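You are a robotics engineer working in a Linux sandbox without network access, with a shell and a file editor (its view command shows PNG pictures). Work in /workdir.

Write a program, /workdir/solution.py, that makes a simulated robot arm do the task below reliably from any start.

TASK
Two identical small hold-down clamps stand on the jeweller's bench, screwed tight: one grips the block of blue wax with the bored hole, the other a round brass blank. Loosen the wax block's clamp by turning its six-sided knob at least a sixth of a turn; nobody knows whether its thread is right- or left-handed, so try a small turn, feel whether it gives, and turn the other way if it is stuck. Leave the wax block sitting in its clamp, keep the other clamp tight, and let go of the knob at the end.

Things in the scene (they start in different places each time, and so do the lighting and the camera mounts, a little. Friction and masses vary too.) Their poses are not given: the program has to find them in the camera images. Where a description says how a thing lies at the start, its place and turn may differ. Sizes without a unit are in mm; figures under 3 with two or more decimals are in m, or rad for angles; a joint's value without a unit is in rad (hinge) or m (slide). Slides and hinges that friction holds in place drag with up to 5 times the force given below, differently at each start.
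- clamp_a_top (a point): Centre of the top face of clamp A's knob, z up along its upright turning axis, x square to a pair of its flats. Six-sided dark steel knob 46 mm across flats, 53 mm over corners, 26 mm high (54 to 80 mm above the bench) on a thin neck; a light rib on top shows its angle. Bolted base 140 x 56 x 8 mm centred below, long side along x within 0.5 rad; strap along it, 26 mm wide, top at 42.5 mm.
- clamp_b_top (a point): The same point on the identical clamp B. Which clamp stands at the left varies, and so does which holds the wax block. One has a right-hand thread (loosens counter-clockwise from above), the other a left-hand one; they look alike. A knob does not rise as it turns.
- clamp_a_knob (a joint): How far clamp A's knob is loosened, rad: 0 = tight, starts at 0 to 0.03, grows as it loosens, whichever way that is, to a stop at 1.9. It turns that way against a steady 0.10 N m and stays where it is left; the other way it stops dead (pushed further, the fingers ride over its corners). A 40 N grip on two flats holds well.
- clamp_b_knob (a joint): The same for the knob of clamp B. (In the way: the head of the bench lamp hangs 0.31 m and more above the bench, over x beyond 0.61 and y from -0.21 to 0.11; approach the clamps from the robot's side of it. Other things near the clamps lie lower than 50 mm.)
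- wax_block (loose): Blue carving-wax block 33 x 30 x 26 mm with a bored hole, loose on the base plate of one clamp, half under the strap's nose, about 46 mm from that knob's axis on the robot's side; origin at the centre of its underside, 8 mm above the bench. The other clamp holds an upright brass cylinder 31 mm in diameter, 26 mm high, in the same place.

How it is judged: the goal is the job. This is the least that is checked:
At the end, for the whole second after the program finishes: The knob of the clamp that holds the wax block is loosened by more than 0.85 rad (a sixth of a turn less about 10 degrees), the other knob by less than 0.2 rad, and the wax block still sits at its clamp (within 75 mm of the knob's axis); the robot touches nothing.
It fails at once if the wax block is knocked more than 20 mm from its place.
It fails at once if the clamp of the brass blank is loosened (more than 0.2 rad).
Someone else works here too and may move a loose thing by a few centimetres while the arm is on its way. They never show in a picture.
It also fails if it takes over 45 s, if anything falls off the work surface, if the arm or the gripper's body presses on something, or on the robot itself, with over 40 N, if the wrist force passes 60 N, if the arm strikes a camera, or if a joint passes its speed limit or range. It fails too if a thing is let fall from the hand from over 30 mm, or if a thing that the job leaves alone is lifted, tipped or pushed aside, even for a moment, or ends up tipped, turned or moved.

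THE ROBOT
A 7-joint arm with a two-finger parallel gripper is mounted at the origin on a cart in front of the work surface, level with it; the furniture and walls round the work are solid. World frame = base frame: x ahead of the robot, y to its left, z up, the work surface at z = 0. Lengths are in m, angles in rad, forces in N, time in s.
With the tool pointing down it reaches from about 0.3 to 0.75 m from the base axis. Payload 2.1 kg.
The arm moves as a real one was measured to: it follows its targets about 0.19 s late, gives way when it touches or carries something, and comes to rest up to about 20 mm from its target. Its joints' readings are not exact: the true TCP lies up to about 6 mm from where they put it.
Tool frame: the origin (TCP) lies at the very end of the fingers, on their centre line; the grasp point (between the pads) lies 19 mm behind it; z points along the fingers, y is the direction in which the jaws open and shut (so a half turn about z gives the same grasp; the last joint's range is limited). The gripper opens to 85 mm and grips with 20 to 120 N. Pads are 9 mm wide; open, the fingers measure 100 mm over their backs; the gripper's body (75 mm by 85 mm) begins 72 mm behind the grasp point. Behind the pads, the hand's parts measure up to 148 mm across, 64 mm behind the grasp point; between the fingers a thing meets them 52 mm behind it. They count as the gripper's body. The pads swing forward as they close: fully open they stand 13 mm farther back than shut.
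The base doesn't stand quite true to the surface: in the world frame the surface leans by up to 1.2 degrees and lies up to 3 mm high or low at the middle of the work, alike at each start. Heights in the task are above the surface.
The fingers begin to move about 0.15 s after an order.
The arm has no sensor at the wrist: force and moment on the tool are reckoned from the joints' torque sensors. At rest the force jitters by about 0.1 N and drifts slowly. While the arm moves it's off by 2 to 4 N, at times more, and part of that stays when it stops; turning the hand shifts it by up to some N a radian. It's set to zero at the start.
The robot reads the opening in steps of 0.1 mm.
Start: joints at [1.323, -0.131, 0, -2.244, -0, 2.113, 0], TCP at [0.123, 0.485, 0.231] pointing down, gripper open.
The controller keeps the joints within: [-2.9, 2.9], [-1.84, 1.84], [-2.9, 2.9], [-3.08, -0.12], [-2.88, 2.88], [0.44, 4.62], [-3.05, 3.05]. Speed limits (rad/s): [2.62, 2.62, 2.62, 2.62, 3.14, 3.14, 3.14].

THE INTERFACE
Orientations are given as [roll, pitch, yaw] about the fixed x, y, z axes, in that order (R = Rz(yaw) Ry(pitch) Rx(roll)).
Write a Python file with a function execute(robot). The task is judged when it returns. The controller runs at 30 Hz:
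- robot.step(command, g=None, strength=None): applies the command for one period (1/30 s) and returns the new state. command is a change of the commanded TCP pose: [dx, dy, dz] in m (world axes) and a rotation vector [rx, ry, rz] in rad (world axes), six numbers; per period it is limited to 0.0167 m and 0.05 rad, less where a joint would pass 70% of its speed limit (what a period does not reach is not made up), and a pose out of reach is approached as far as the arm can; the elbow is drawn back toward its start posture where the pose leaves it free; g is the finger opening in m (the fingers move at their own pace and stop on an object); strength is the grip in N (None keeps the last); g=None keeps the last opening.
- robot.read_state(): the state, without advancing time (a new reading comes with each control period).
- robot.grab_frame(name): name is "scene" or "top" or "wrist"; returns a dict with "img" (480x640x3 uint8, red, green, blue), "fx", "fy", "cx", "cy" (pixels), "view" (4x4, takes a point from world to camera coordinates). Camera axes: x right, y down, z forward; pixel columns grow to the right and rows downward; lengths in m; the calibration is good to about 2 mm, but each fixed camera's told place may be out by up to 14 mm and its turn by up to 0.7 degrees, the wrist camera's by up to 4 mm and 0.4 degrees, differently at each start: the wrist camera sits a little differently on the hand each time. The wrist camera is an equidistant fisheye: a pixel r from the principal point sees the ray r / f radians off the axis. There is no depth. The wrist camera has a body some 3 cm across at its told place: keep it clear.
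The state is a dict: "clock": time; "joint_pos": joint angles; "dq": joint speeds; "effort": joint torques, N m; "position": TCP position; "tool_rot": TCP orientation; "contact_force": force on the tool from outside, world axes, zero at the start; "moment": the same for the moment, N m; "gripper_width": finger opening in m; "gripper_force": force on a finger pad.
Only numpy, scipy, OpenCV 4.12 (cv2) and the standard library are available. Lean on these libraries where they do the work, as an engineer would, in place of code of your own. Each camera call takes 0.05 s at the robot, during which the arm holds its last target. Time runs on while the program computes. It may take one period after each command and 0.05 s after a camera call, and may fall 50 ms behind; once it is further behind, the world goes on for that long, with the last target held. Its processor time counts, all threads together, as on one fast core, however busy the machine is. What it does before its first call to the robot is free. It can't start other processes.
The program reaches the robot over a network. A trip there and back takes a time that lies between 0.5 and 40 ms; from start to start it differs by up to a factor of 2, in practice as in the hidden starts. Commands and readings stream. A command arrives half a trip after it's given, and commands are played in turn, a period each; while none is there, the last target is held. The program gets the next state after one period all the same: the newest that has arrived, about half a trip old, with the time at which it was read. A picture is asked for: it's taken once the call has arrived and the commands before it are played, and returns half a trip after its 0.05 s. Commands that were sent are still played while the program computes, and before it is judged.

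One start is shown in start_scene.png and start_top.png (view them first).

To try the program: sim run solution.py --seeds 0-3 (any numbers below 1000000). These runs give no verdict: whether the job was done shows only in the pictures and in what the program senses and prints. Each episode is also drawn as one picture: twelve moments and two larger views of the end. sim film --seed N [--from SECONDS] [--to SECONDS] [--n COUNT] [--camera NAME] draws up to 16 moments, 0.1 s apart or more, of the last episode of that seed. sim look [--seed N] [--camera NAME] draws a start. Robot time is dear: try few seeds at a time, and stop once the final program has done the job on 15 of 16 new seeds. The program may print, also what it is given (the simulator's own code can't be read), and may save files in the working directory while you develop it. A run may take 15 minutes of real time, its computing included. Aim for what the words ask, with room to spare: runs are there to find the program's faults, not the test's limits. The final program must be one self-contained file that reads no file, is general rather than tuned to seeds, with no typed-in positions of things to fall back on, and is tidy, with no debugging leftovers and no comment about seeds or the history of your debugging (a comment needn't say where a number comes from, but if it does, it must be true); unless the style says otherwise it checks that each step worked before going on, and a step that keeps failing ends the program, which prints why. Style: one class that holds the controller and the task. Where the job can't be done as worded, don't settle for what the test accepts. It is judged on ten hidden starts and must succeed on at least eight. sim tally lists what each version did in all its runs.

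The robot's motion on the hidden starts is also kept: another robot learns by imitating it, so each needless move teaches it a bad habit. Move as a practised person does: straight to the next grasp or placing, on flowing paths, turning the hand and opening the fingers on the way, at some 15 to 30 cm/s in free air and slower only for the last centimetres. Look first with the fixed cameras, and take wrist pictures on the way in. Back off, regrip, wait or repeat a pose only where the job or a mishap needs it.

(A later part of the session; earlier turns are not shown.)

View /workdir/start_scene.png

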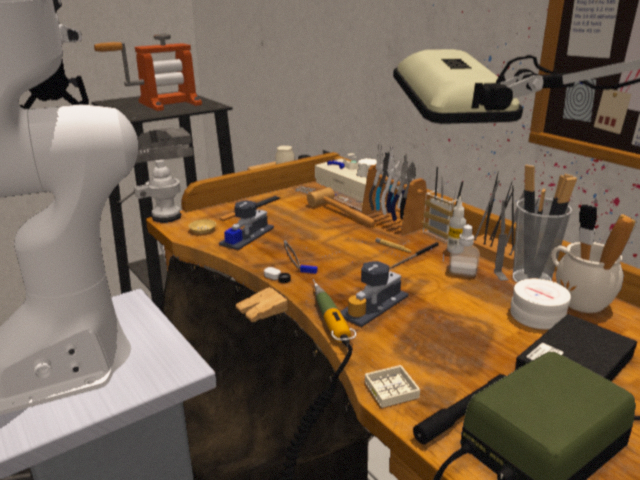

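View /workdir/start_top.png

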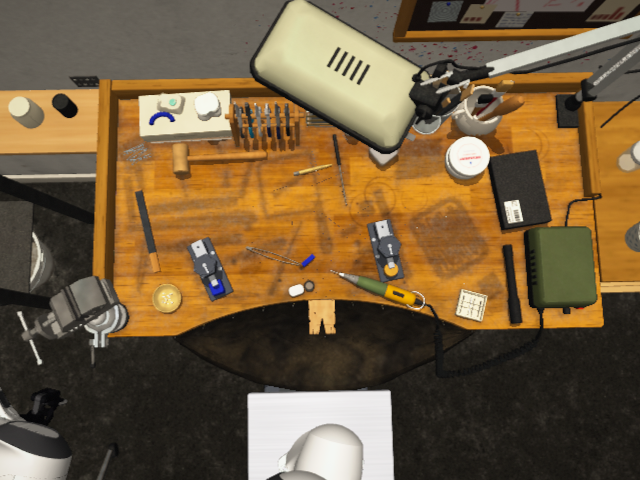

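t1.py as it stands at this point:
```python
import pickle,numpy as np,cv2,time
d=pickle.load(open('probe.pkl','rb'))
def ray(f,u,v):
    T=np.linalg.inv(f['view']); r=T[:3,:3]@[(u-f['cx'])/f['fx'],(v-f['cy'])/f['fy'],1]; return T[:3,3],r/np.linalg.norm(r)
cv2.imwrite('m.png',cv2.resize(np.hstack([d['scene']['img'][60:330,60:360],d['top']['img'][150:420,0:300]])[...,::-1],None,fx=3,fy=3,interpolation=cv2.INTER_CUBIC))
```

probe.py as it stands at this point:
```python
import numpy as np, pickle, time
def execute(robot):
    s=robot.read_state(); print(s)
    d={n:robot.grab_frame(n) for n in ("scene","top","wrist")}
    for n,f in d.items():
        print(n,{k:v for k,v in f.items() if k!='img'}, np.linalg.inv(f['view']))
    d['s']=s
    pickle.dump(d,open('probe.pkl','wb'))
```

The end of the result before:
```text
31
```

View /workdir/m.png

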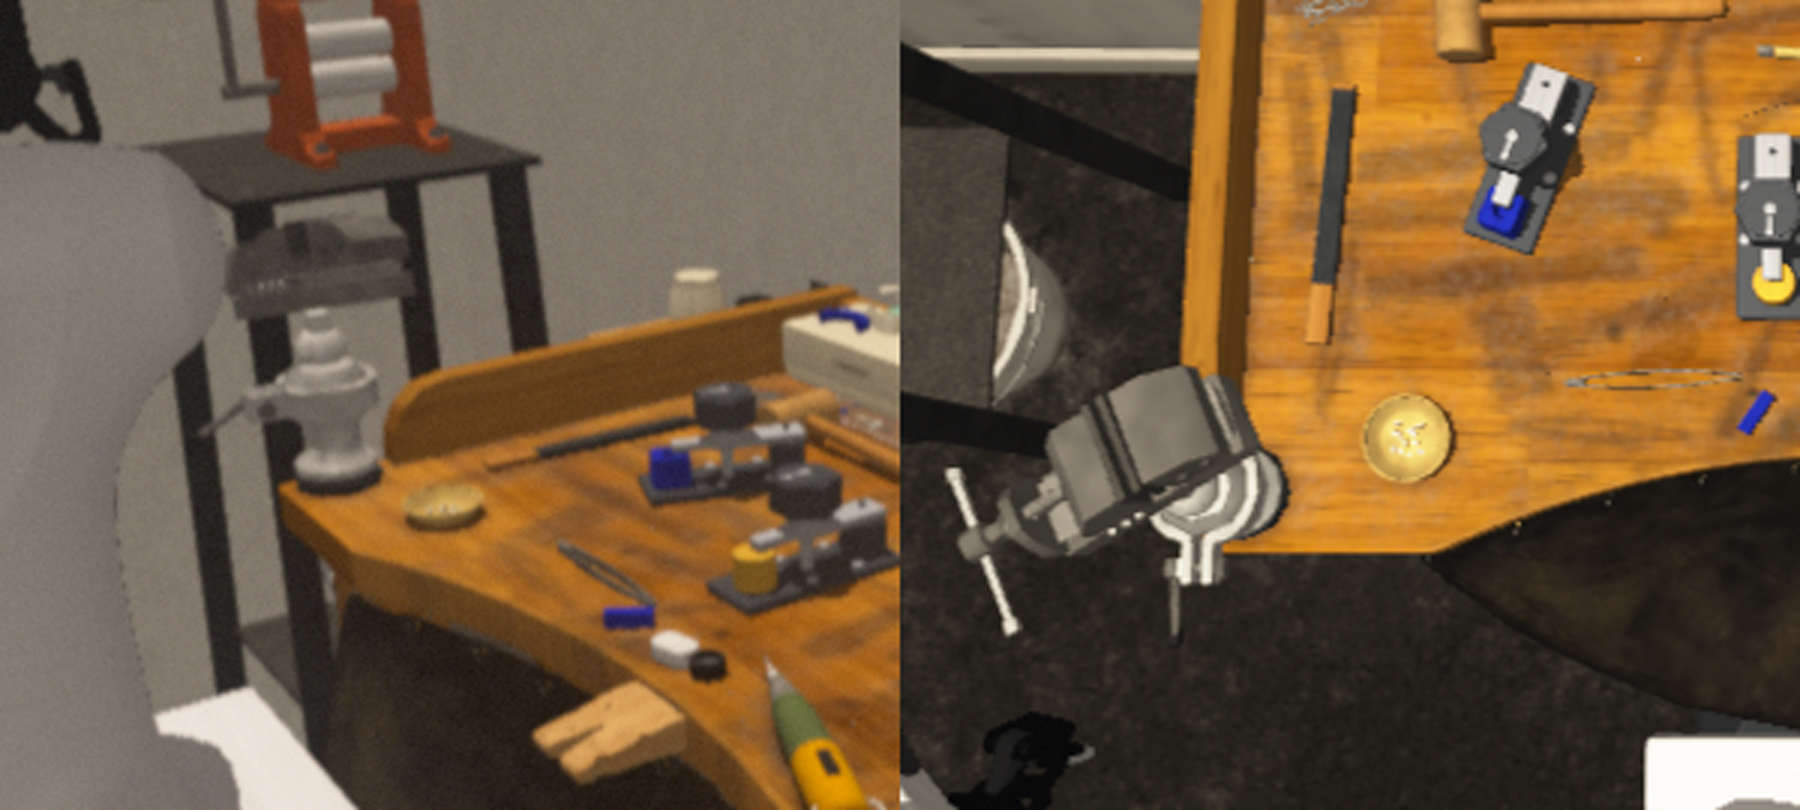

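```bash
cd /workdir; cat >> t1.py <<'E'
def onz(f,u,v,z):
    o,r=ray(f,u,v); return o+r*(z-o[2])/r[2]
o,r=ray(d['scene'],60+340/3,60+215/3); print('vise top',o+r*(0.49-o[1])/r[1])
for u,v in [(1190,368),(1255,450),(1090,535),(1010,630)]: print(onz(d['top'],(u-900)/3,150+v/3,0.2))
print(onz(d['top'],(1175-900)/3,150+640/3,0.08))
for u,v in [(385,152),(252,70),(415,125)]: print('lamp',onz(d['top'],u,v,0.32))
def proj(f,P):
    c=P@f['view'][:3,:3].T+f['view'][:3,3]
    return (c[...,:2]/c[...,2:]*[f['fx'],f['fy']]+[f['cx'],f['cy']]).astype(np.float32)
def find(f):
    res=.002
    xs=np.arange(.30,.75,res); ys=np.arange(-.42,.42,res)
    X,Y=np.meshgrid(xs,ys,indexing='ij')
    im=cv2.remap(f['img'],proj(f,np.dstack([X,Y,0*X+.025])),None,cv2.INTER_LINEAR).astype(np.float32)
    r,g,b=cv2.split(im)
    blue=((b>1.5*r)&(b>1.4*g)&(b>50)).astype(np.float32)
    cool=(b>0.6*r).astype(np.float32)
    k=np.arange(-45,46)*res; U,V=np.meshgrid(k,k,indexing='ij')
    out=[]
    S=[];B=[];A=np.arange(-.7,.71,.07)
    for a in A:
        u=U*np.cos(a)+V*np.sin(a); v=-U*np.sin(a)+V*np.cos(a)
        ins=(abs(u)<.07)&(abs(v)<.028); ring=(abs(u)<.082)&(abs(v)<.04)&~ins
        w=np.hypot(u+.046,v)<.022
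        S.append(cv2.filter2D(cool,-1,ins/ins.sum()-ring/ring.sum())); B.append(cv2.filter2D(blue,-1,w/w.sum()))
    S=np.array(S);B=np.array(B)
    for n in range(3):
        a,i,j=np.unravel_index(S.argmax(),S.shape)
        out.append(np.round([xs[i],ys[j],A[a],S[a,i,j],B[a,i,j]],2).tolist())
        S[:,max(0,i-40):i+40,max(0,j-25):j+25]=0
    return out
for i in [*range(1,7),*range(8,32)]:
    f=dict(d['top']); f['img']=cv2.imread(f'pics/look_{i}.png')[...,::-1].copy()
    t=time.process_time();print(i,find(f),round(time.process_time()-t,2))
E
python3 t1.py
```

```text
vise top [0.37508632 0.49       0.23135443]
[0.41033293 0.43850583 0.2       ]
[0.35769701 0.39455505 0.2       ]
[0.30427055 0.49720167 0.2       ]
[0.24514015 0.54453485 0.2       ]
[0.23142504 0.48245364 0.08      ]
lamp [ 0.61393494 -0.10773046  0.32      ]
lamp [0.76819746 0.13083389 0.32      ]
lamp [ 0.66358845 -0.16246517  0.32      ]
1 [[0.58, 0.26, 0.07, 0.91, 0.56], [0.61, -0.2, 0.56, 0.76, -0.0], [0.62, -0.42, 0.14, 0.62, -0.0]] 0.22
2 [[0.56, -0.08, -0.42, 0.92, 0.55], [0.54, 0.17, -0.42, 0.8, 0.0], [0.64, -0.42, 0.14, 0.6, -0.0]] 0.21
3 [[0.49, -0.15, 0.07, 0.83, 0.55], [0.54, 0.22, -0.49, 0.78, 0.0], [0.3, 0.05, 0.0, 0.6, -0.0]] 0.21
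4 [[0.5, -0.22, -0.28, 0.93, 0.56], [0.55, 0.17, -0.35, 0.82, -0.0], [0.3, -0.33, 0.0, 0.71, -0.0]] 0.21
5 [[0.47, -0.15, -0.21, 0.9, 0.5], [0.52, 0.31, -0.35, 0.74, 0.0], [0.59, -0.42, 0.14, 0.6, 0.0]] 0.21
6 [[0.57, 0.03, -0.14, 0.9, 0.44], [0.56, 0.31, -0.14, 0.74, -0.0], [0.62, -0.42, -0.14, 0.6, -0.0]] 0.21
8 [[0.55, -0.18, -0.07, 0.9, 0.59], [0.5, 0.22, 0.0, 0.85, 0.0], [0.4, -0.42, 0.0, 0.59, -0.0]] 0.21
9 [[0.48, 0.21, -0.07, 0.89, 0.54], [0.47, -0.25, 0.0, 0.76, -0.0], [0.75, -0.13, -0.07, 0.57, -0.0]] 0.21
10 [[0.52, 0.2, 0.7, 0.92, 0.55], [0.53, 0.0, 0.56, 0.82, -0.0], [0.3, 0.05, 0.0, 0.66, 0.0]] 0.21
11 [[0.56, -0.17, 0.7, 0.85, 0.5], [0.49, 0.23, 0.0, 0.81, 0.0], [0.75, -0.12, 0.0, 0.54, -0.0]] 0.21
12 [[0.58, 0.11, -0.14, 0.92, 0.6], [0.52, 0.33, -0.28, 0.75, 0.0], [0.3, -0.34, 0.0, 0.64, -0.0]] 0.21
13 [[0.54, -0.18, -0.28, 0.91, 0.51], [0.56, 0.2, -0.28, 0.8, -0.0], [0.3, 0.08, 0.0, 0.65, 0.0]] 0.2
14 [[0.53, 0.12, -0.7, 0.92, 0.48], [0.59, -0.2, 0.42, 0.79, 0.0], [0.35, -0.35, 0.28, 0.47, -0.0]] 0.21
15 [[0.55, -0.16, 0.42, 0.89, 0.61], [0.49, 0.1, 0.28, 0.82, 0.0], [0.3, -0.34, 0.0, 0.61, 0.0]] 0.21
16 [[0.52, -0.2, -0.14, 0.9, 0.4], [0.53, 0.31, -0.42, 0.71, -0.0], [0.75, -0.16, 0.0, 0.58, -0.0]] 0.22
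17 [[0.58, -0.26, 0.07, 0.86, 0.56], [0.5, 0.24, 0.14, 0.8, 0.0], [0.3, 0.06, 0.0, 0.58, -0.0]] 0.21
18 [[0.58, 0.2, 0.0, 0.87, 0.47], [0.51, -0.21, 0.14, 0.76, -0.0], [0.73, -0.32, 0.07, 0.43, 0.0]] 0.21
19 [[0.46, 0.16, 0.07, 0.9, 0.5], [0.49, -0.21, -0.42, 0.83, -0.0], [0.3, 0.05, 0.0, 0.65, -0.0]] 0.21
20 [[0.51, 0.31, 0.07, 0.86, 0.45], [0.49, -0.06, -0.42, 0.78, -0.0], [0.75, -0.14, 0.0, 0.58, -0.0]] 0.22
21 [[0.54, -0.18, -0.21, 0.9, 0.46], [0.57, 0.16, 0.49, 0.83, -0.0], [0.3, 0.07, 0.0, 0.67, 0.0]] 0.21
22 [[0.5, 0.21, -0.28, 0.87, 0.44], [0.57, 0.04, -0.35, 0.8, 0.0], [0.3, -0.31, 0.0, 0.65, -0.0]] 0.21
23 [[0.54, 0.18, 0.0, 0.91, 0.55], [0.48, 0.03, -0.21, 0.83, -0.0], [0.3, -0.33, 0.0, 0.69, 0.0]] 0.22
24 [[0.53, -0.01, -0.28, 0.91, 0.52], [0.57, 0.27, -0.42, 0.77, -0.0], [0.75, -0.13, 0.0, 0.55, -0.0]] 0.22
25 [[0.58, -0.19, -0.35, 0.93, 0.56], [0.46, 0.13, -0.28, 0.83, 0.0], [0.31, 0.05, 0.0, 0.5, 0.0]] 0.21
26 [[0.6, -0.21, -0.28, 0.91, 0.48], [0.46, 0.22, 0.63, 0.83, 0.0], [0.59, -0.42, 0.14, 0.6, 0.0]] 0.22
27 [[0.53, -0.11, -0.49, 0.93, 0.53], [0.58, 0.17, 0.0, 0.83, -0.0], [0.62, -0.42, 0.14, 0.59, -0.0]] 0.22
28 [[0.53, -0.11, -0.28, 0.91, 0.53], [0.5, 0.11, -0.49, 0.82, -0.0], [0.75, -0.14, 0.0, 0.55, 0.0]] 0.22
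29 [[0.55, 0.28, -0.7, 0.83, 0.56], [0.51, -0.11, 0.63, 0.8, -0.0], [0.3, -0.04, 0.0, 0.64, 0.0]] 0.22
30 [[0.48, -0.29, -0.28, 0.9, 0.55], [0.54, 0.19, -0.42, 0.78, 0.0], [0.3, -0.33, 0.0, 0.7, 0.0]] 0.22
31 [[0.6, 0.18, -0.07, 0.9, 0.52], [0.53, 0.08, -0.28, 0.82, -0.0], [0.75, -0.15, 0.0, 0.57, 0.0]] 0.21
```

```bash
cd /workdir; mkdir -p d; cat > probe.py <<'E'
import numpy as np, pickle, cv2
from scipy.spatial.transform import Rotation as Rot
def proj(f,P):
    c=P@f['view'][:3,:3].T+f['view'][:3,3]
    return (c[...,:2]/c[...,2:]*[f['fx'],f['fy']]+[f['cx'],f['cy']]).astype(np.float32)
def find(f):
    res=.003
    xs=np.arange(.33,.72,res); ys=np.arange(-.42,.42,res)
    X,Y=np.meshgrid(xs,ys,indexing='ij')
    im=cv2.remap(f['img'],proj(f,np.dstack([X,Y,0*X+.025])),None,cv2.INTER_LINEAR).astype(np.float32)
    r,g,b=cv2.split(im)
    blue=((b>1.5*r)&(b>1.4*g)&(b>50)).astype(np.float32)
    cool=(b>0.6*r).astype(np.float32)
    k=np.arange(-30,31)*res; U,V=np.meshgrid(k,k,indexing='ij')
    S=[];A=np.arange(-.9,.91,.1)
    for a in A:
        u=U*np.cos(a)+V*np.sin(a); v=-U*np.sin(a)+V*np.cos(a)
        ins=(abs(u)<.07)&(abs(v)<.028); ring=(abs(u)<.082)&(abs(v)<.04)&~ins
        w=np.hypot(u+.046,v)<.022
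        S.append(cv2.filter2D(cool,-1,ins/ins.sum()-ring/ring.sum())+cv2.filter2D(blue,-1,w/w.sum()))
    S=np.array(S)
    a,i,j=np.unravel_index(S.argmax(),S.shape)
    return xs[i],ys[j],A[a]
def execute(robot):
    s=robot.read_state(); top=robot.grab_frame('top')
    x,y,a=find(top); print(x,y,a)
    az=np.arctan2(y,x)
    yaw=a+np.pi/6; yaw+=np.round((az-yaw)/(np.pi/3))*np.pi/3
    p=s['position'].copy(); y0=cy=s['tool_rot'][2]
    P=np.array([p,[.25,.25,.24],[x-.1,min(y,.25),.22],[x,y,.125]])
    N=90; fr=[]; log=[]
    for i in range(1,N+40):
        t=min(i/N,1); u=t*t*(3-2*t)
        q=np.array([(1-u)**3,3*u*(1-u)**2,3*u*u*(1-u),u**3])@P; ny=y0+(yaw-y0)*u
        s=robot.step([*(q-p),0,0,ny-cy]); p=q; cy=ny; log.append((p,cy,s))
        if i in (55,65,75,85,95,128): f=robot.grab_frame('wrist'); f['s']=s; f['s2']=robot.read_state(); fr.append(f)
    pickle.dump(dict(top=top,fr=fr,log=log,est=(x,y,a),scene=robot.grab_frame('scene')),open('d/p_%.3f_%.3f.pkl'%(x,y),'wb'))
    for p,cy,s in log[::8]: print(round(s['clock'],2),np.round((s['position']-p)*1e3,1),np.round(s['tool_rot']-[0,0,cy],3),np.round(s['contact_force'],1),np.round(s['moment'],2))
E
sim run probe.py --seeds 0-2; python3 -c "
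import pickle,glob,cv2,numpy as np
R=[]
for n in sorted(glob.glob('d/p_*')):
    d=pickle.load(open(n,'rb')); R.append(np.hstack([d['fr'][1]['img'],d['fr'][5]['img'],d['scene']['img']]))
cv2.imwrite('m.png',np.vstack(R)[...,::-1])"
```

View /workdir/m.png

```text
seed 0: ran (6.13 s)
  peaks (forces smoothed over 0.04 s; joint_speed as a share of its limit): {'wrist_N': 1.2, 'joint_speed': 0.24}
  printed:
    0.5850000000000002 0.2550000000000006 -0.30000000000000016
    0.09 [-0.1  0.3 -0. ] [3.142e+00 3.000e-03 0.000e+00] [-0.1 -0.1  0.1] [-0. -0. -0.]
    0.36 [-10.4  18.5  -1.3] [-3.141  0.004  0.029] [-0.7  0.1  0.5] [0.02 0.08 0.  ]
    0.62 [-23.4  42.3  -7. ] [-3.138  0.016  0.063] [-1.   0.9 -1. ] [0.08 0.07 0.01]
    0.89 [-33.   50.5  -5. ] [-3.132  0.015  0.076] [-0.3  1.1 -0.6] [ 0.2  -0.03 -0.06]
    1.16 [-41.6  45.   -0.5] [-3.134  0.008  0.082] [ 0.6  0.1 -0.4] [ 0.03 -0.15 -0.04]
    1.43 [-51.5  31.1   4.7] [-3.132  0.01   0.089] [ 1.7  1.  -0.9] [ 0.14 -0.31 -0.09]
    1.69 [-63.   13.8  11.3] [-3.124e+00 -1.000e-03  9.300e-02] [ 1.8 -0.9 -0.9] [-0.13 -0.35 -0.07]
    2.02 [-44.9  -1.5  13.3] [-3.139 -0.004  0.067] [ 4.6 -1.3 -1.2] [-0.21 -0.71 -0.14]
    2.29 [-51.5  -1.7  17.6] [-3.14e+00  2.00e-03  1.03e-01] [ 1.8 -1.4 -0.4] [-0.28 -0.34 -0.08]
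    2.62 [-37.2  -6.5  15.6] [3.14  0.007 0.098] [ 4.2 -3.6 -0.5] [-0.58 -0.73 -0.18]
    2.96 [-23.3  -8.1  10.1] [3.132 0.01  0.071] [ 4.8 -4.2  0.3] [-0.67 -0.83 -0.21]
    3.29 [-12.2  -6.9   2.1] [3.127 0.011 0.039] [ 5.3 -4.8  0. ] [-0.74 -0.91 -0.24]
    3.62 [-7.2 -4.5 -1.9] [3.133 0.011 0.022] [ 4.2 -5.2 -0.3] [-0.84 -0.76 -0.2 ]
    3.89 [-6.9 -2.8 -1.7] [3.139 0.011 0.018] [ 4.5 -5.5 -0.5] [-0.92 -0.78 -0.2 ]
    4.16 [-7.4 -1.3 -2.2] [-3.136  0.013  0.016] [ 4.7 -5.4 -0.2] [-0.86 -0.82 -0.22]
    4.42 [-7.5 -0.5 -2.6] [-3.132  0.014  0.014] [ 4.8 -5.3 -0.5] [-0.9  -0.86 -0.24]
    4.76 [-7.3 -0.4 -2.9] [-3.133  0.015  0.014] [ 4.8 -5.3 -0.5] [-0.9  -0.85 -0.23]
seed 1: ran (6.22 s)
  peaks (forces smoothed over 0.04 s; joint_speed as a share of its limit): {'wrist_N': 1.14, 'joint_speed': 0.2}
  printed:
    0.5370000000000001 0.2460000000000006 -2.220446049250313e-16
    0.1 [-0.1  0.3 -0. ] [-3.142e+00  3.000e-03  0.000e+00] [ 0.1 -0.   0.1] [-0.   -0.   -0.01]
    0.37 [-10.4  18.7  -1.2] [-3.141  0.004  0.021] [-0.4  0.4  0.2] [0.02 0.03 0.02]
    0.63 [-23.8  43.5  -7. ] [-3.138  0.016  0.039] [-0.6  1.6 -0.1] [0.12 0.03 0.05]
    0.9 [-32.1  52.7  -5.1] [-3.134  0.015  0.042] [-1.3  2.3  0.2] [0.11 0.04 0.16]
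    1.17 [-38.2  47.8  -0.6] [-3.134  0.008  0.053] [-1.   1.1  0.2] [0.07 0.01 0.08]
    1.43 [-45.1  34.7   4.2] [-3.132  0.009  0.061] [-1.6  0.8  0.6] [ 0.07 -0.01  0.16]
    1.7 [-54.8  18.1  11.4] [-3.124e+00  2.000e-03  6.400e-02] [-2.1 -0.3  0.2] [-0.02  0.04  0.1 ]
    2.04 [-39.6   0.4  12.3] [-3.139e+00 -3.000e-03  4.000e-02] [-2.2  0.   1. ] [ 0.02 -0.08  0.17]
    2.31 [-47.6   0.5  18. ] [3.139e+00 2.000e-03 5.900e-02] [-4.   0.4  0.2] [0.04 0.14 0.14]
    2.66 [-35.8  -3.1  15.9] [3.137 0.007 0.046] [-4.4  0.3  0.1] [0.06 0.14 0.14]
    3.0 [-22.7  -6.7  10.8] [3.134 0.011 0.034] [-5.  -0.1  0.3] [0.03 0.1  0.1 ]
    3.35 [-11.6  -6.4   2.3] [3.133 0.013 0.028] [-4.5  0.   0.6] [0.06 0.02 0.12]
    3.69 [-7.  -4.9 -1.5] [3.136 0.013 0.022] [-4.1  0.3  0.3] [0.06 0.07 0.11]
    3.96 [-6.8 -3.7 -1.3] [3.14  0.012 0.02 ] [-4.1  0.5  0.1] [0.05 0.09 0.11]
    4.22 [-7.1 -2.7 -1.7] [-3.138  0.012  0.018] [-3.8  0.3 -0.4] [0.03 0.12 0.09]
    4.49 [-7.4 -1.7 -2. ] [-3.133  0.012  0.016] [-4.   0.2 -0.5] [0.02 0.13 0.09]
    4.84 [-7.7 -0.6 -2.2] [-3.127  0.011  0.014] [-3.9  0.  -0.3] [0.03 0.11 0.09]
seed 2: ran (6.23 s)
  peaks (forces smoothed over 0.04 s; joint_speed as a share of its limit): {'wrist_N': 10.56, 'joint_speed': 0.3}
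  printed:
    0.5430000000000001 -0.0959999999999997 -0.5000000000000001
    0.1 [-0.1  0.3 -0. ] [3.142e+00 3.000e-03 0.000e+00] [ 0.  -0.  -0.1] [-0.   -0.01 -0.01]
    0.37 [-10.4  19.4  -1.2] [-3.141  0.004  0.035] [-0.6  0.2  0.5] [0.02 0.02 0.  ]
    0.63 [-22.9  50.3  -7.2] [-3.138  0.016  0.083] [ 0.4  2.3 -0.1] [0.03 0.07 0.13]
    0.9 [-29.9  74.3  -5.5] [-3.131  0.016  0.109] [-1.5  0.8 -0.2] [ 0.09 -0.01 -0.03]
    1.17 [-33.1  86.7  -0.9] [-3.136  0.012  0.117] [-1.4 -0.4  1.1] [ 0.06 -0.09 -0.08]
    1.43 [-36.7  86.6   4.5] [-3.14   0.008  0.115] [-0.  -0.6 -0.7] [ 0.1   0.02 -0.04]
    1.7 [-44.   75.5  10.2] [-3.132  0.004  0.118] [-1.9 -0.8 -0.2] [ 0.01 -0.12 -0.18]
    2.04 [-40.5  41.   13.1] [-3.118 -0.019  0.073] [-0.2 -3.1 -0.1] [-0.09 -0.13 -0.13]
    2.31 [-48.9  43.7  20.2] [-3.127 -0.014  0.104] [-3.2  0.2  1.2] [-0.01 -0.1  -0.23]
    2.66 [-36.7  22.7  17.8] [-3.131e+00 -2.000e-03  7.700e-02] [-2.5 -1.   0.1] [ 0.08 -0.08 -0.19]
    3.01 [-24.5   6.2  11.9] [-3.14   0.006  0.048] [-2.3 -1.5 -0.5] [ 0.11 -0.11 -0.18]
    3.36 [-14.7   2.1   3.3] [-3.14   0.011  0.038] [-9.7  0.1  2.7] [ 0.17  0.55 -0.21]
    3.7 [-15.1   4.7   0.3] [-3.134  0.015  0.021] [-7.2 -0.9  2.8] [ 0.16  0.4  -0.11]
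    3.97 [-15.1   5.3  -0.5] [-3.13   0.015  0.017] [-8.5 -0.9  3.6] [ 0.12  0.46 -0.16]
    4.23 [-14.9   6.1  -1.3] [-3.125  0.014  0.013] [-9.2 -0.9  4.1] [ 0.09  0.51 -0.17]
    4.5 [-14.8   6.9  -2. ] [-3.121  0.014  0.01 ] [-9.  -0.4  4.3] [ 0.06  0.56 -0.15]
    4.84 [-14.7   7.6  -2.8] [-3.117  0.014  0.008] [-9.2 -0.4  4.5] [ 0.05  0.61 -0.12]
seed 0 drawn, picture: /workdir/pics/film_4_0.png
seed 1 drawn, picture: /workdir/pics/film_4_1.png
seed 2 drawn, picture: /workdir/pics/film_4_2.png
3 run
```

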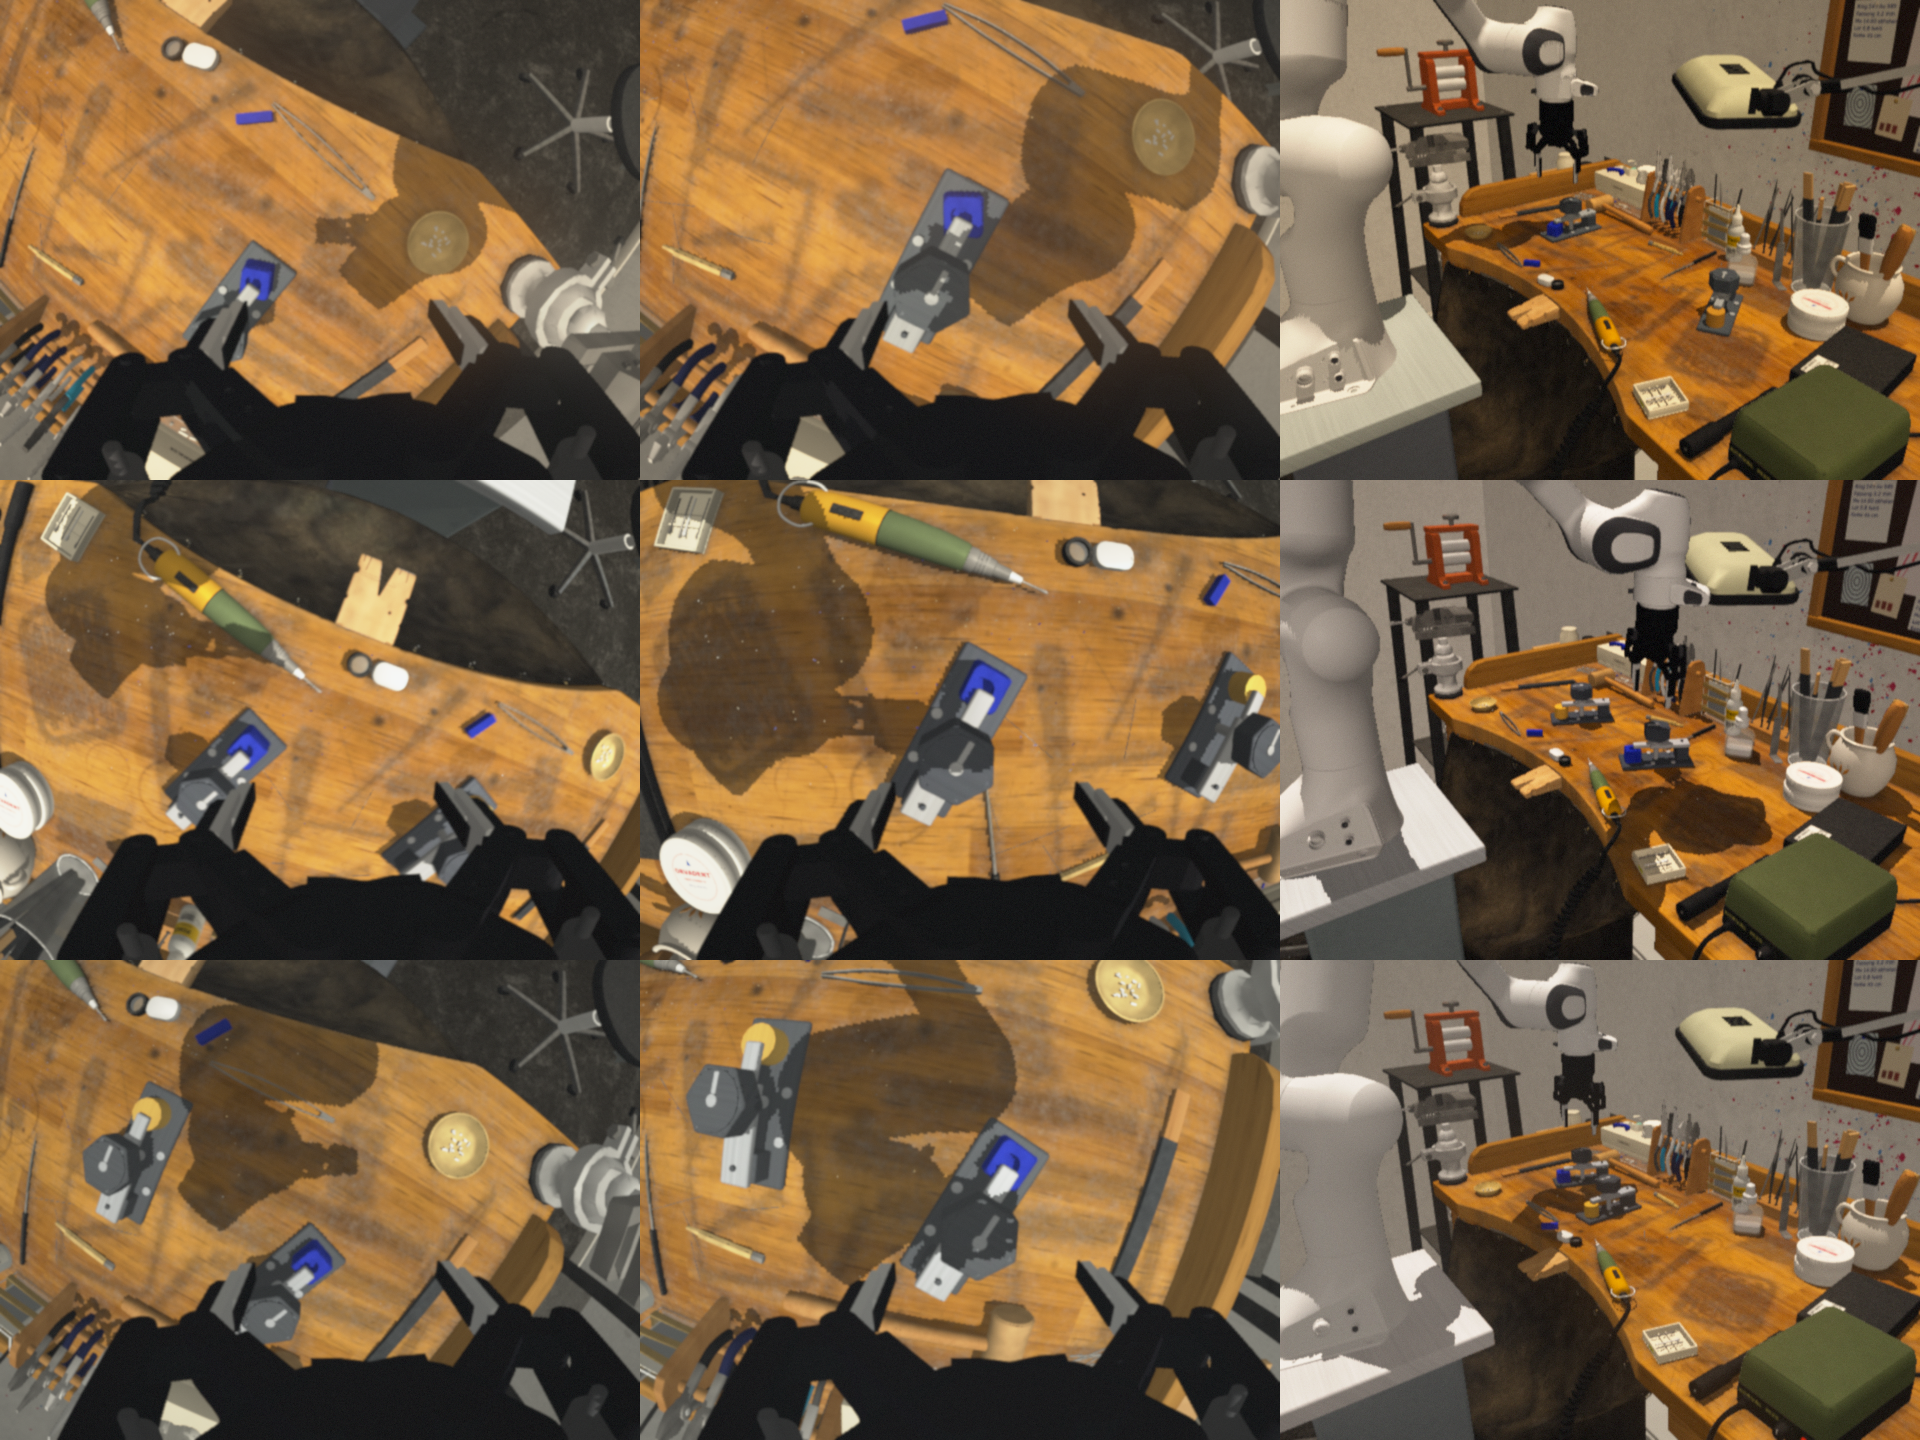

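```bash
cd /workdir; sim film --help; sim film --seed 2 --from 3.0 --to 4.8 --n 4 --camera top; cat > fk.py <<'E'
import numpy as np
def fk(q):
    a=[0,0,0,.0825,-.0825,0,.088];d=[.333,0,.316,0,.384,0,0];al=np.array([0,-1,1,1,-1,1,1])*np.pi/2
    T=np.eye(4);o=[]
    for i in range(7):
        c,s,ca,sa=np.cos(q[i]),np.sin(q[i]),np.cos(al[i]),np.sin(al[i])
        T=T@np.array([[c,-s,0,a[i]],[s*ca,c*ca,-sa,-sa*d[i]],[s*sa,c*sa,ca,ca*d[i]],[0,0,0,1]]);o.append(T)
    return o
if __name__=='__main__':
    import pickle,glob
    s=pickle.load(open('probe.pkl','rb'))['s']; print(fk(s['joint_pos'])[-1],s['position'])
    d=pickle.load(open(glob.glob('d/p_0.543*')[0],'rb'))
    for p,cy,s in d['log'][76:110:2]: print(np.round(s['position'],3),np.round(s['effort'],2),np.round(s['contact_force'],1),np.round(s['moment'],2))
E
python3 fk.py
```

View /workdir/pics/film_4_2.png

```text
usage: sim film [-h] [--seed SEED] [--from START] [--to STOP] [--n N]
                [--camera CAMERA]

options:
  -h, --help       show this help message and exit
  --seed SEED
  --from START
  --to STOP
  --n N
  --camera CAMERA
picture: /workdir/pics/part_0_2.png
[[ 2.45268866e-01  9.69454779e-01 -7.84703456e-04  1.22797610e-01]
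 [ 9.69449809e-01 -2.45270121e-01 -3.10408362e-03  4.85377889e-01]
 [-3.20173301e-03  6.04453623e-07 -9.99994874e-01  5.28118073e-01]
 [ 0.00000000e+00  0.00000000e+00  0.00000000e+00  1.00000000e+00]] [0.12256343 0.48445155 0.2296936 ]
[ 0.5   -0.083  0.153] [  0.57 -25.94   2.69  23.54   0.92   3.08  -0.69] [-1.9 -1.5 -0.1] [ 0.04 -0.17 -0.19]
[ 0.506 -0.087  0.149] [  0.12 -27.16   2.03  24.12   1.1    3.26  -0.51] [-2.1 -1.3 -0.7] [ 0.05 -0.12 -0.18]
[ 0.51  -0.089  0.145] [ -0.14 -27.34   1.42  24.22   1.07   3.25  -0.26] [-2.3 -1.5 -0.5] [ 0.11 -0.11 -0.18]
[ 0.514 -0.09   0.141] [  0.07 -27.75   1.25  23.99   1.05   3.22  -0.04] [-2.3 -1.9 -0.1] [ 0.13 -0.12 -0.18]
[ 0.519 -0.091  0.138] [ -0.1  -28.48   0.72  23.73   1.08   3.15   0.19] [-2.  -1.8 -0. ] [ 0.11 -0.11 -0.16]
[ 0.527 -0.094  0.131] [  0.28 -30.35   0.33  23.16   1.12   3.01   0.4 ] [-1.3 -2.1  0.6] [ 0.05 -0.12 -0.11]
[ 0.528 -0.094  0.128] [ -0.4  -29.58  -0.    24.13   1.11   3.26   0.33] [-9.7  0.1  2.7] [ 0.17  0.55 -0.21]
[ 0.528 -0.093  0.127] [ -0.29 -29.41   0.1   24.04   1.16   3.26   0.39] [-7.  -0.8  2.7] [ 0.15  0.36 -0.12]
[ 0.528 -0.092  0.126] [ -0.12 -29.32   0.24  24.01   1.13   3.24   0.39] [-7.3 -0.8  2.7] [ 0.15  0.37 -0.13]
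[ 0.528 -0.092  0.126] [ -0.06 -29.48   0.29  23.96   1.02   3.26   0.39] [-6.8 -1.1  2.4] [ 0.15  0.38 -0.1 ]
[ 0.528 -0.091  0.125] [  0.18 -29.75   0.42  23.91   0.87   3.23   0.42] [-7.2 -0.9  2.8] [ 0.16  0.4  -0.11]
[ 0.528 -0.091  0.125] [  0.06 -29.82   0.58  23.94   0.81   3.24   0.44] [-7.5 -0.9  3. ] [ 0.16  0.4  -0.13]
[ 0.528 -0.091  0.125] [  0.05 -29.91   0.63  23.93   0.67   3.23   0.42] [-8.1 -0.8  3.3] [ 0.14  0.43 -0.14]
[ 0.528 -0.091  0.125] [  0.09 -30.04   0.69  23.91   0.6    3.24   0.39] [-8.1 -0.9  3.4] [ 0.11  0.46 -0.15]
[ 0.528 -0.091  0.125] [  0.12 -30.2    0.74  23.93   0.49   3.24   0.37] [-8.5 -0.9  3.6] [ 0.12  0.46 -0.16]
[ 0.528 -0.09   0.124] [  0.23 -30.39   0.83  23.98   0.36   3.25   0.38] [-8.4 -0.9  3.4] [ 0.13  0.47 -0.14]
[ 0.528 -0.09   0.124] [  0.2  -30.5    0.87  23.86   0.29   3.24   0.38] [-8.4 -1.   3.6] [ 0.1   0.5  -0.12]
```

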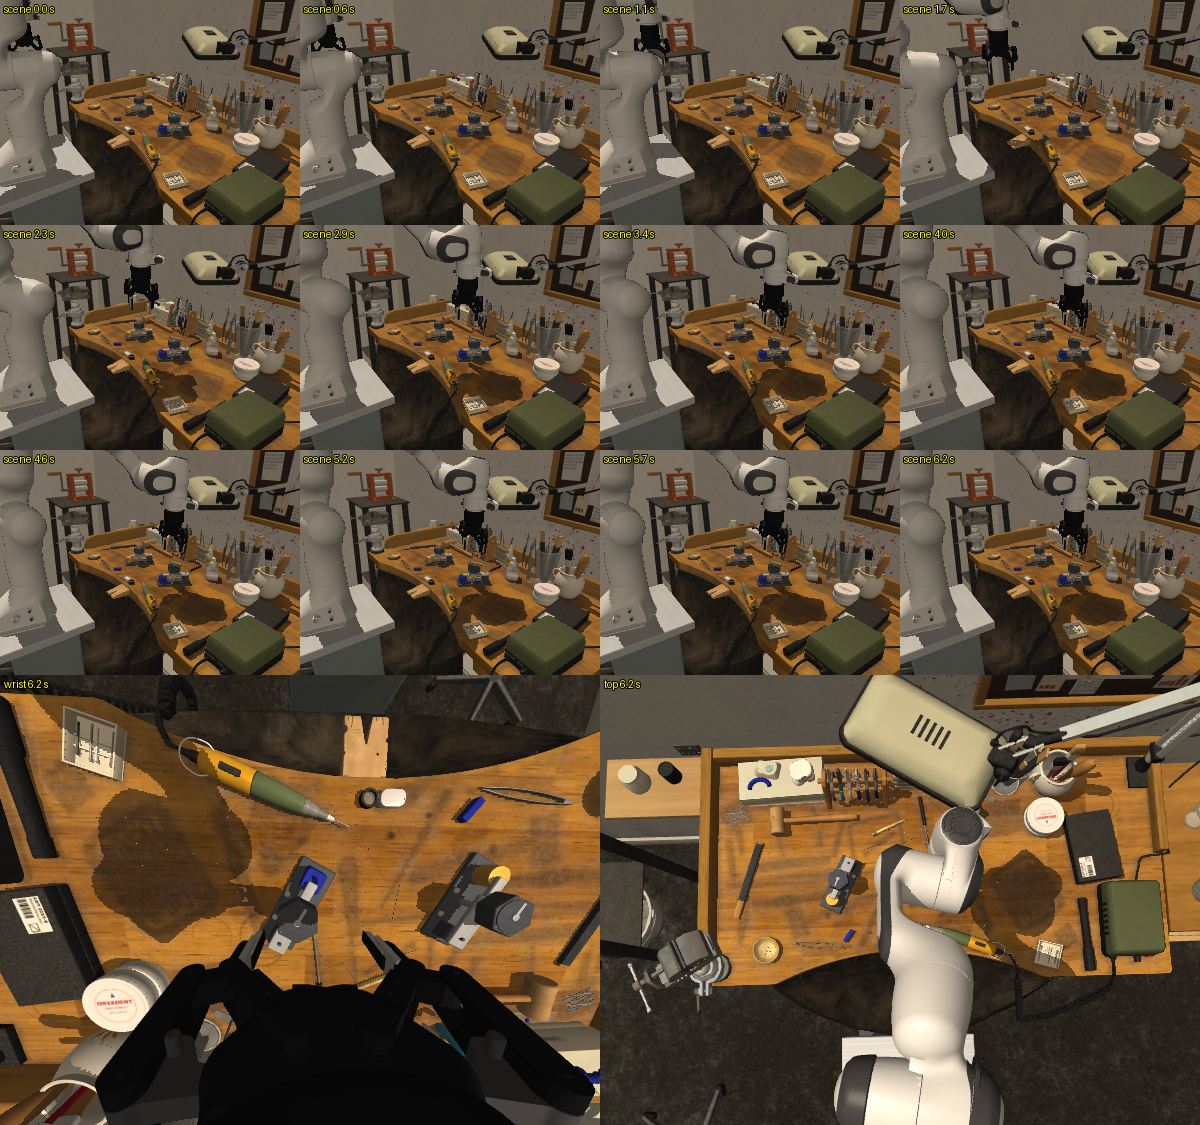

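```bash
cd /workdir; python3 -c "
import cv2,numpy as np,pickle,glob
a=cv2.imread('pics/film_4_2.png')[740:920,880:1060]
d=pickle.load(open(glob.glob('d/p_0.543*')[0],'rb')); f=d['scene']; s=d['log'][-1][2]
im=cv2.resize(f['img'][0:225,290:515,::-1],None,fx=4,fy=4,interpolation=cv2.INTER_CUBIC)
def pr(P):
    c=f['view']@[*P,1]; return (int((c[0]/c[2]*f['fx']+f['cx']-290)*4),int((c[1]/c[2]*f['fx']+f['cy'])*4))
for h in (0,.191,.298): cv2.circle(im,pr(s['position']+[0,0,h]),4,(0,255,0),-1)
for an,c in ((0,(0,0,255)),(-.785,(255,0,0)),(-1.57,(0,255,255))):
  for h in (.2,.235): cv2.circle(im,pr(s['position']+[.088*np.cos(an),.088*np.sin(an),h]),4,c,-1)
cv2.imwrite('m.png',np.hstack([cv2.resize(a,None,fx=5,fy=5,interpolation=cv2.INTER_CUBIC),im]))"
```

View /workdir/m.png

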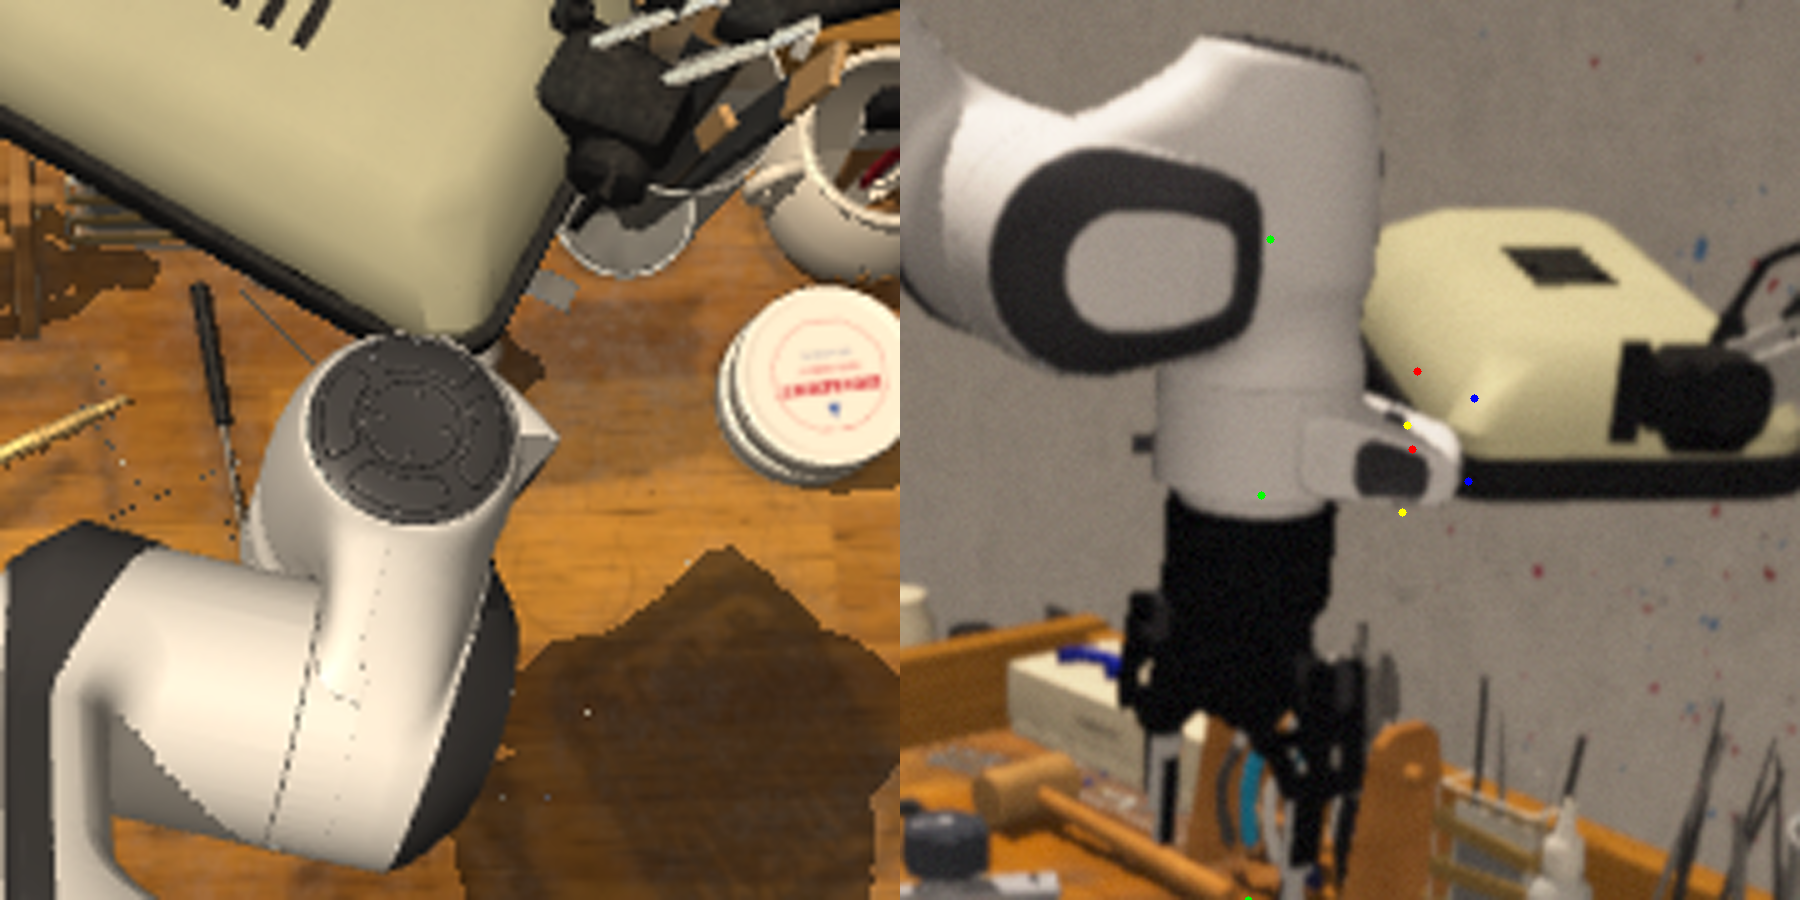

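```bash
cd /workdir; cat > probe2.py <<'E'
import numpy as np, cv2
def execute(robot):
    s=robot.read_state(); c=np.array([*s['position'],s['tool_rot'][2]])
    def go(t,n):
        nonlocal c,s
        a=c.copy()
        for i in range(1,n+1):
            u=i/n;u=u*u*(3-2*u); q=a+(np.array(t)-a)*u; d=q-c; s=robot.step([*d[:3],0,0,d[3]]); c=q
    go([.36,.15,.2,.5],45)
    for k,(z,yaw) in enumerate([(.125,0),(.125,-1),(.088,-1),(.088,0),(.088,.8),(.18,-1)]):
        go([.49,-.095,z,yaw],36); go(c,8)
        for i in range(75):
            s=robot.step([.0016,0,0,0,0,0]); c[0]+=.0016
            if i<=10: F=s['contact_force'];M=s['moment']
            if np.linalg.norm(s['contact_force']-F)>6: break
        print(z,yaw,i,np.round(s['position'],3),np.round(s['contact_force']-F,1),np.round(s['moment']-M,2))
        cv2.imwrite(f'd/l{k}.png',np.hstack([robot.grab_frame(n)['img'][:300,250:550,::-1] for n in ('scene','top')]))
        go([.49,*c[1:]],15)
E
sim run probe2.py --seeds 2; python3 -c "
import cv2,numpy as np
I=[cv2.imread(f'd/l{k}.png') for k in range(6)]
cv2.imwrite('m.png',cv2.resize(np.vstack([np.hstack(I[k:k+2]) for k in (0,2,4)]),None,fx=1.5,fy=1.5))"
```

View /workdir/m.png

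```text
seed 2: ran (28.08 s)
  peaks (forces smoothed over 0.04 s; joint_speed as a share of its limit): {'wrist_N': 15.65, 'joint_speed': 0.48}
  printed:
    0.125 0 37 [ 0.537 -0.095  0.124] [-22.1   0.1   8.1] [-0.49  1.34 -1.22]
    0.125 -1 66 [ 0.582 -0.094  0.123] [-12.2   2.    3.3] [ 0.08  0.87 -0.24]
    0.088 -1 66 [ 0.582 -0.093  0.087] [-8.1  2.2  1.7] [ 0.05  0.5  -0.07]
    0.088 0 66 [ 0.578 -0.093  0.082] [-12.8   1.4   1. ] [ 0.06  0.59 -0.22]
    0.088 0.8 63 [ 0.571 -0.092  0.081] [-5.5  0.4 -2.6] [ 0.14  0.39 -0.17]
    0.18 -1 72 [ 0.587 -0.095  0.178] [-6.2  0.3  1.8] [0.25 1.24 0.11]
seed 2 drawn, picture: /workdir/pics/film_5_2.png
1 run
```

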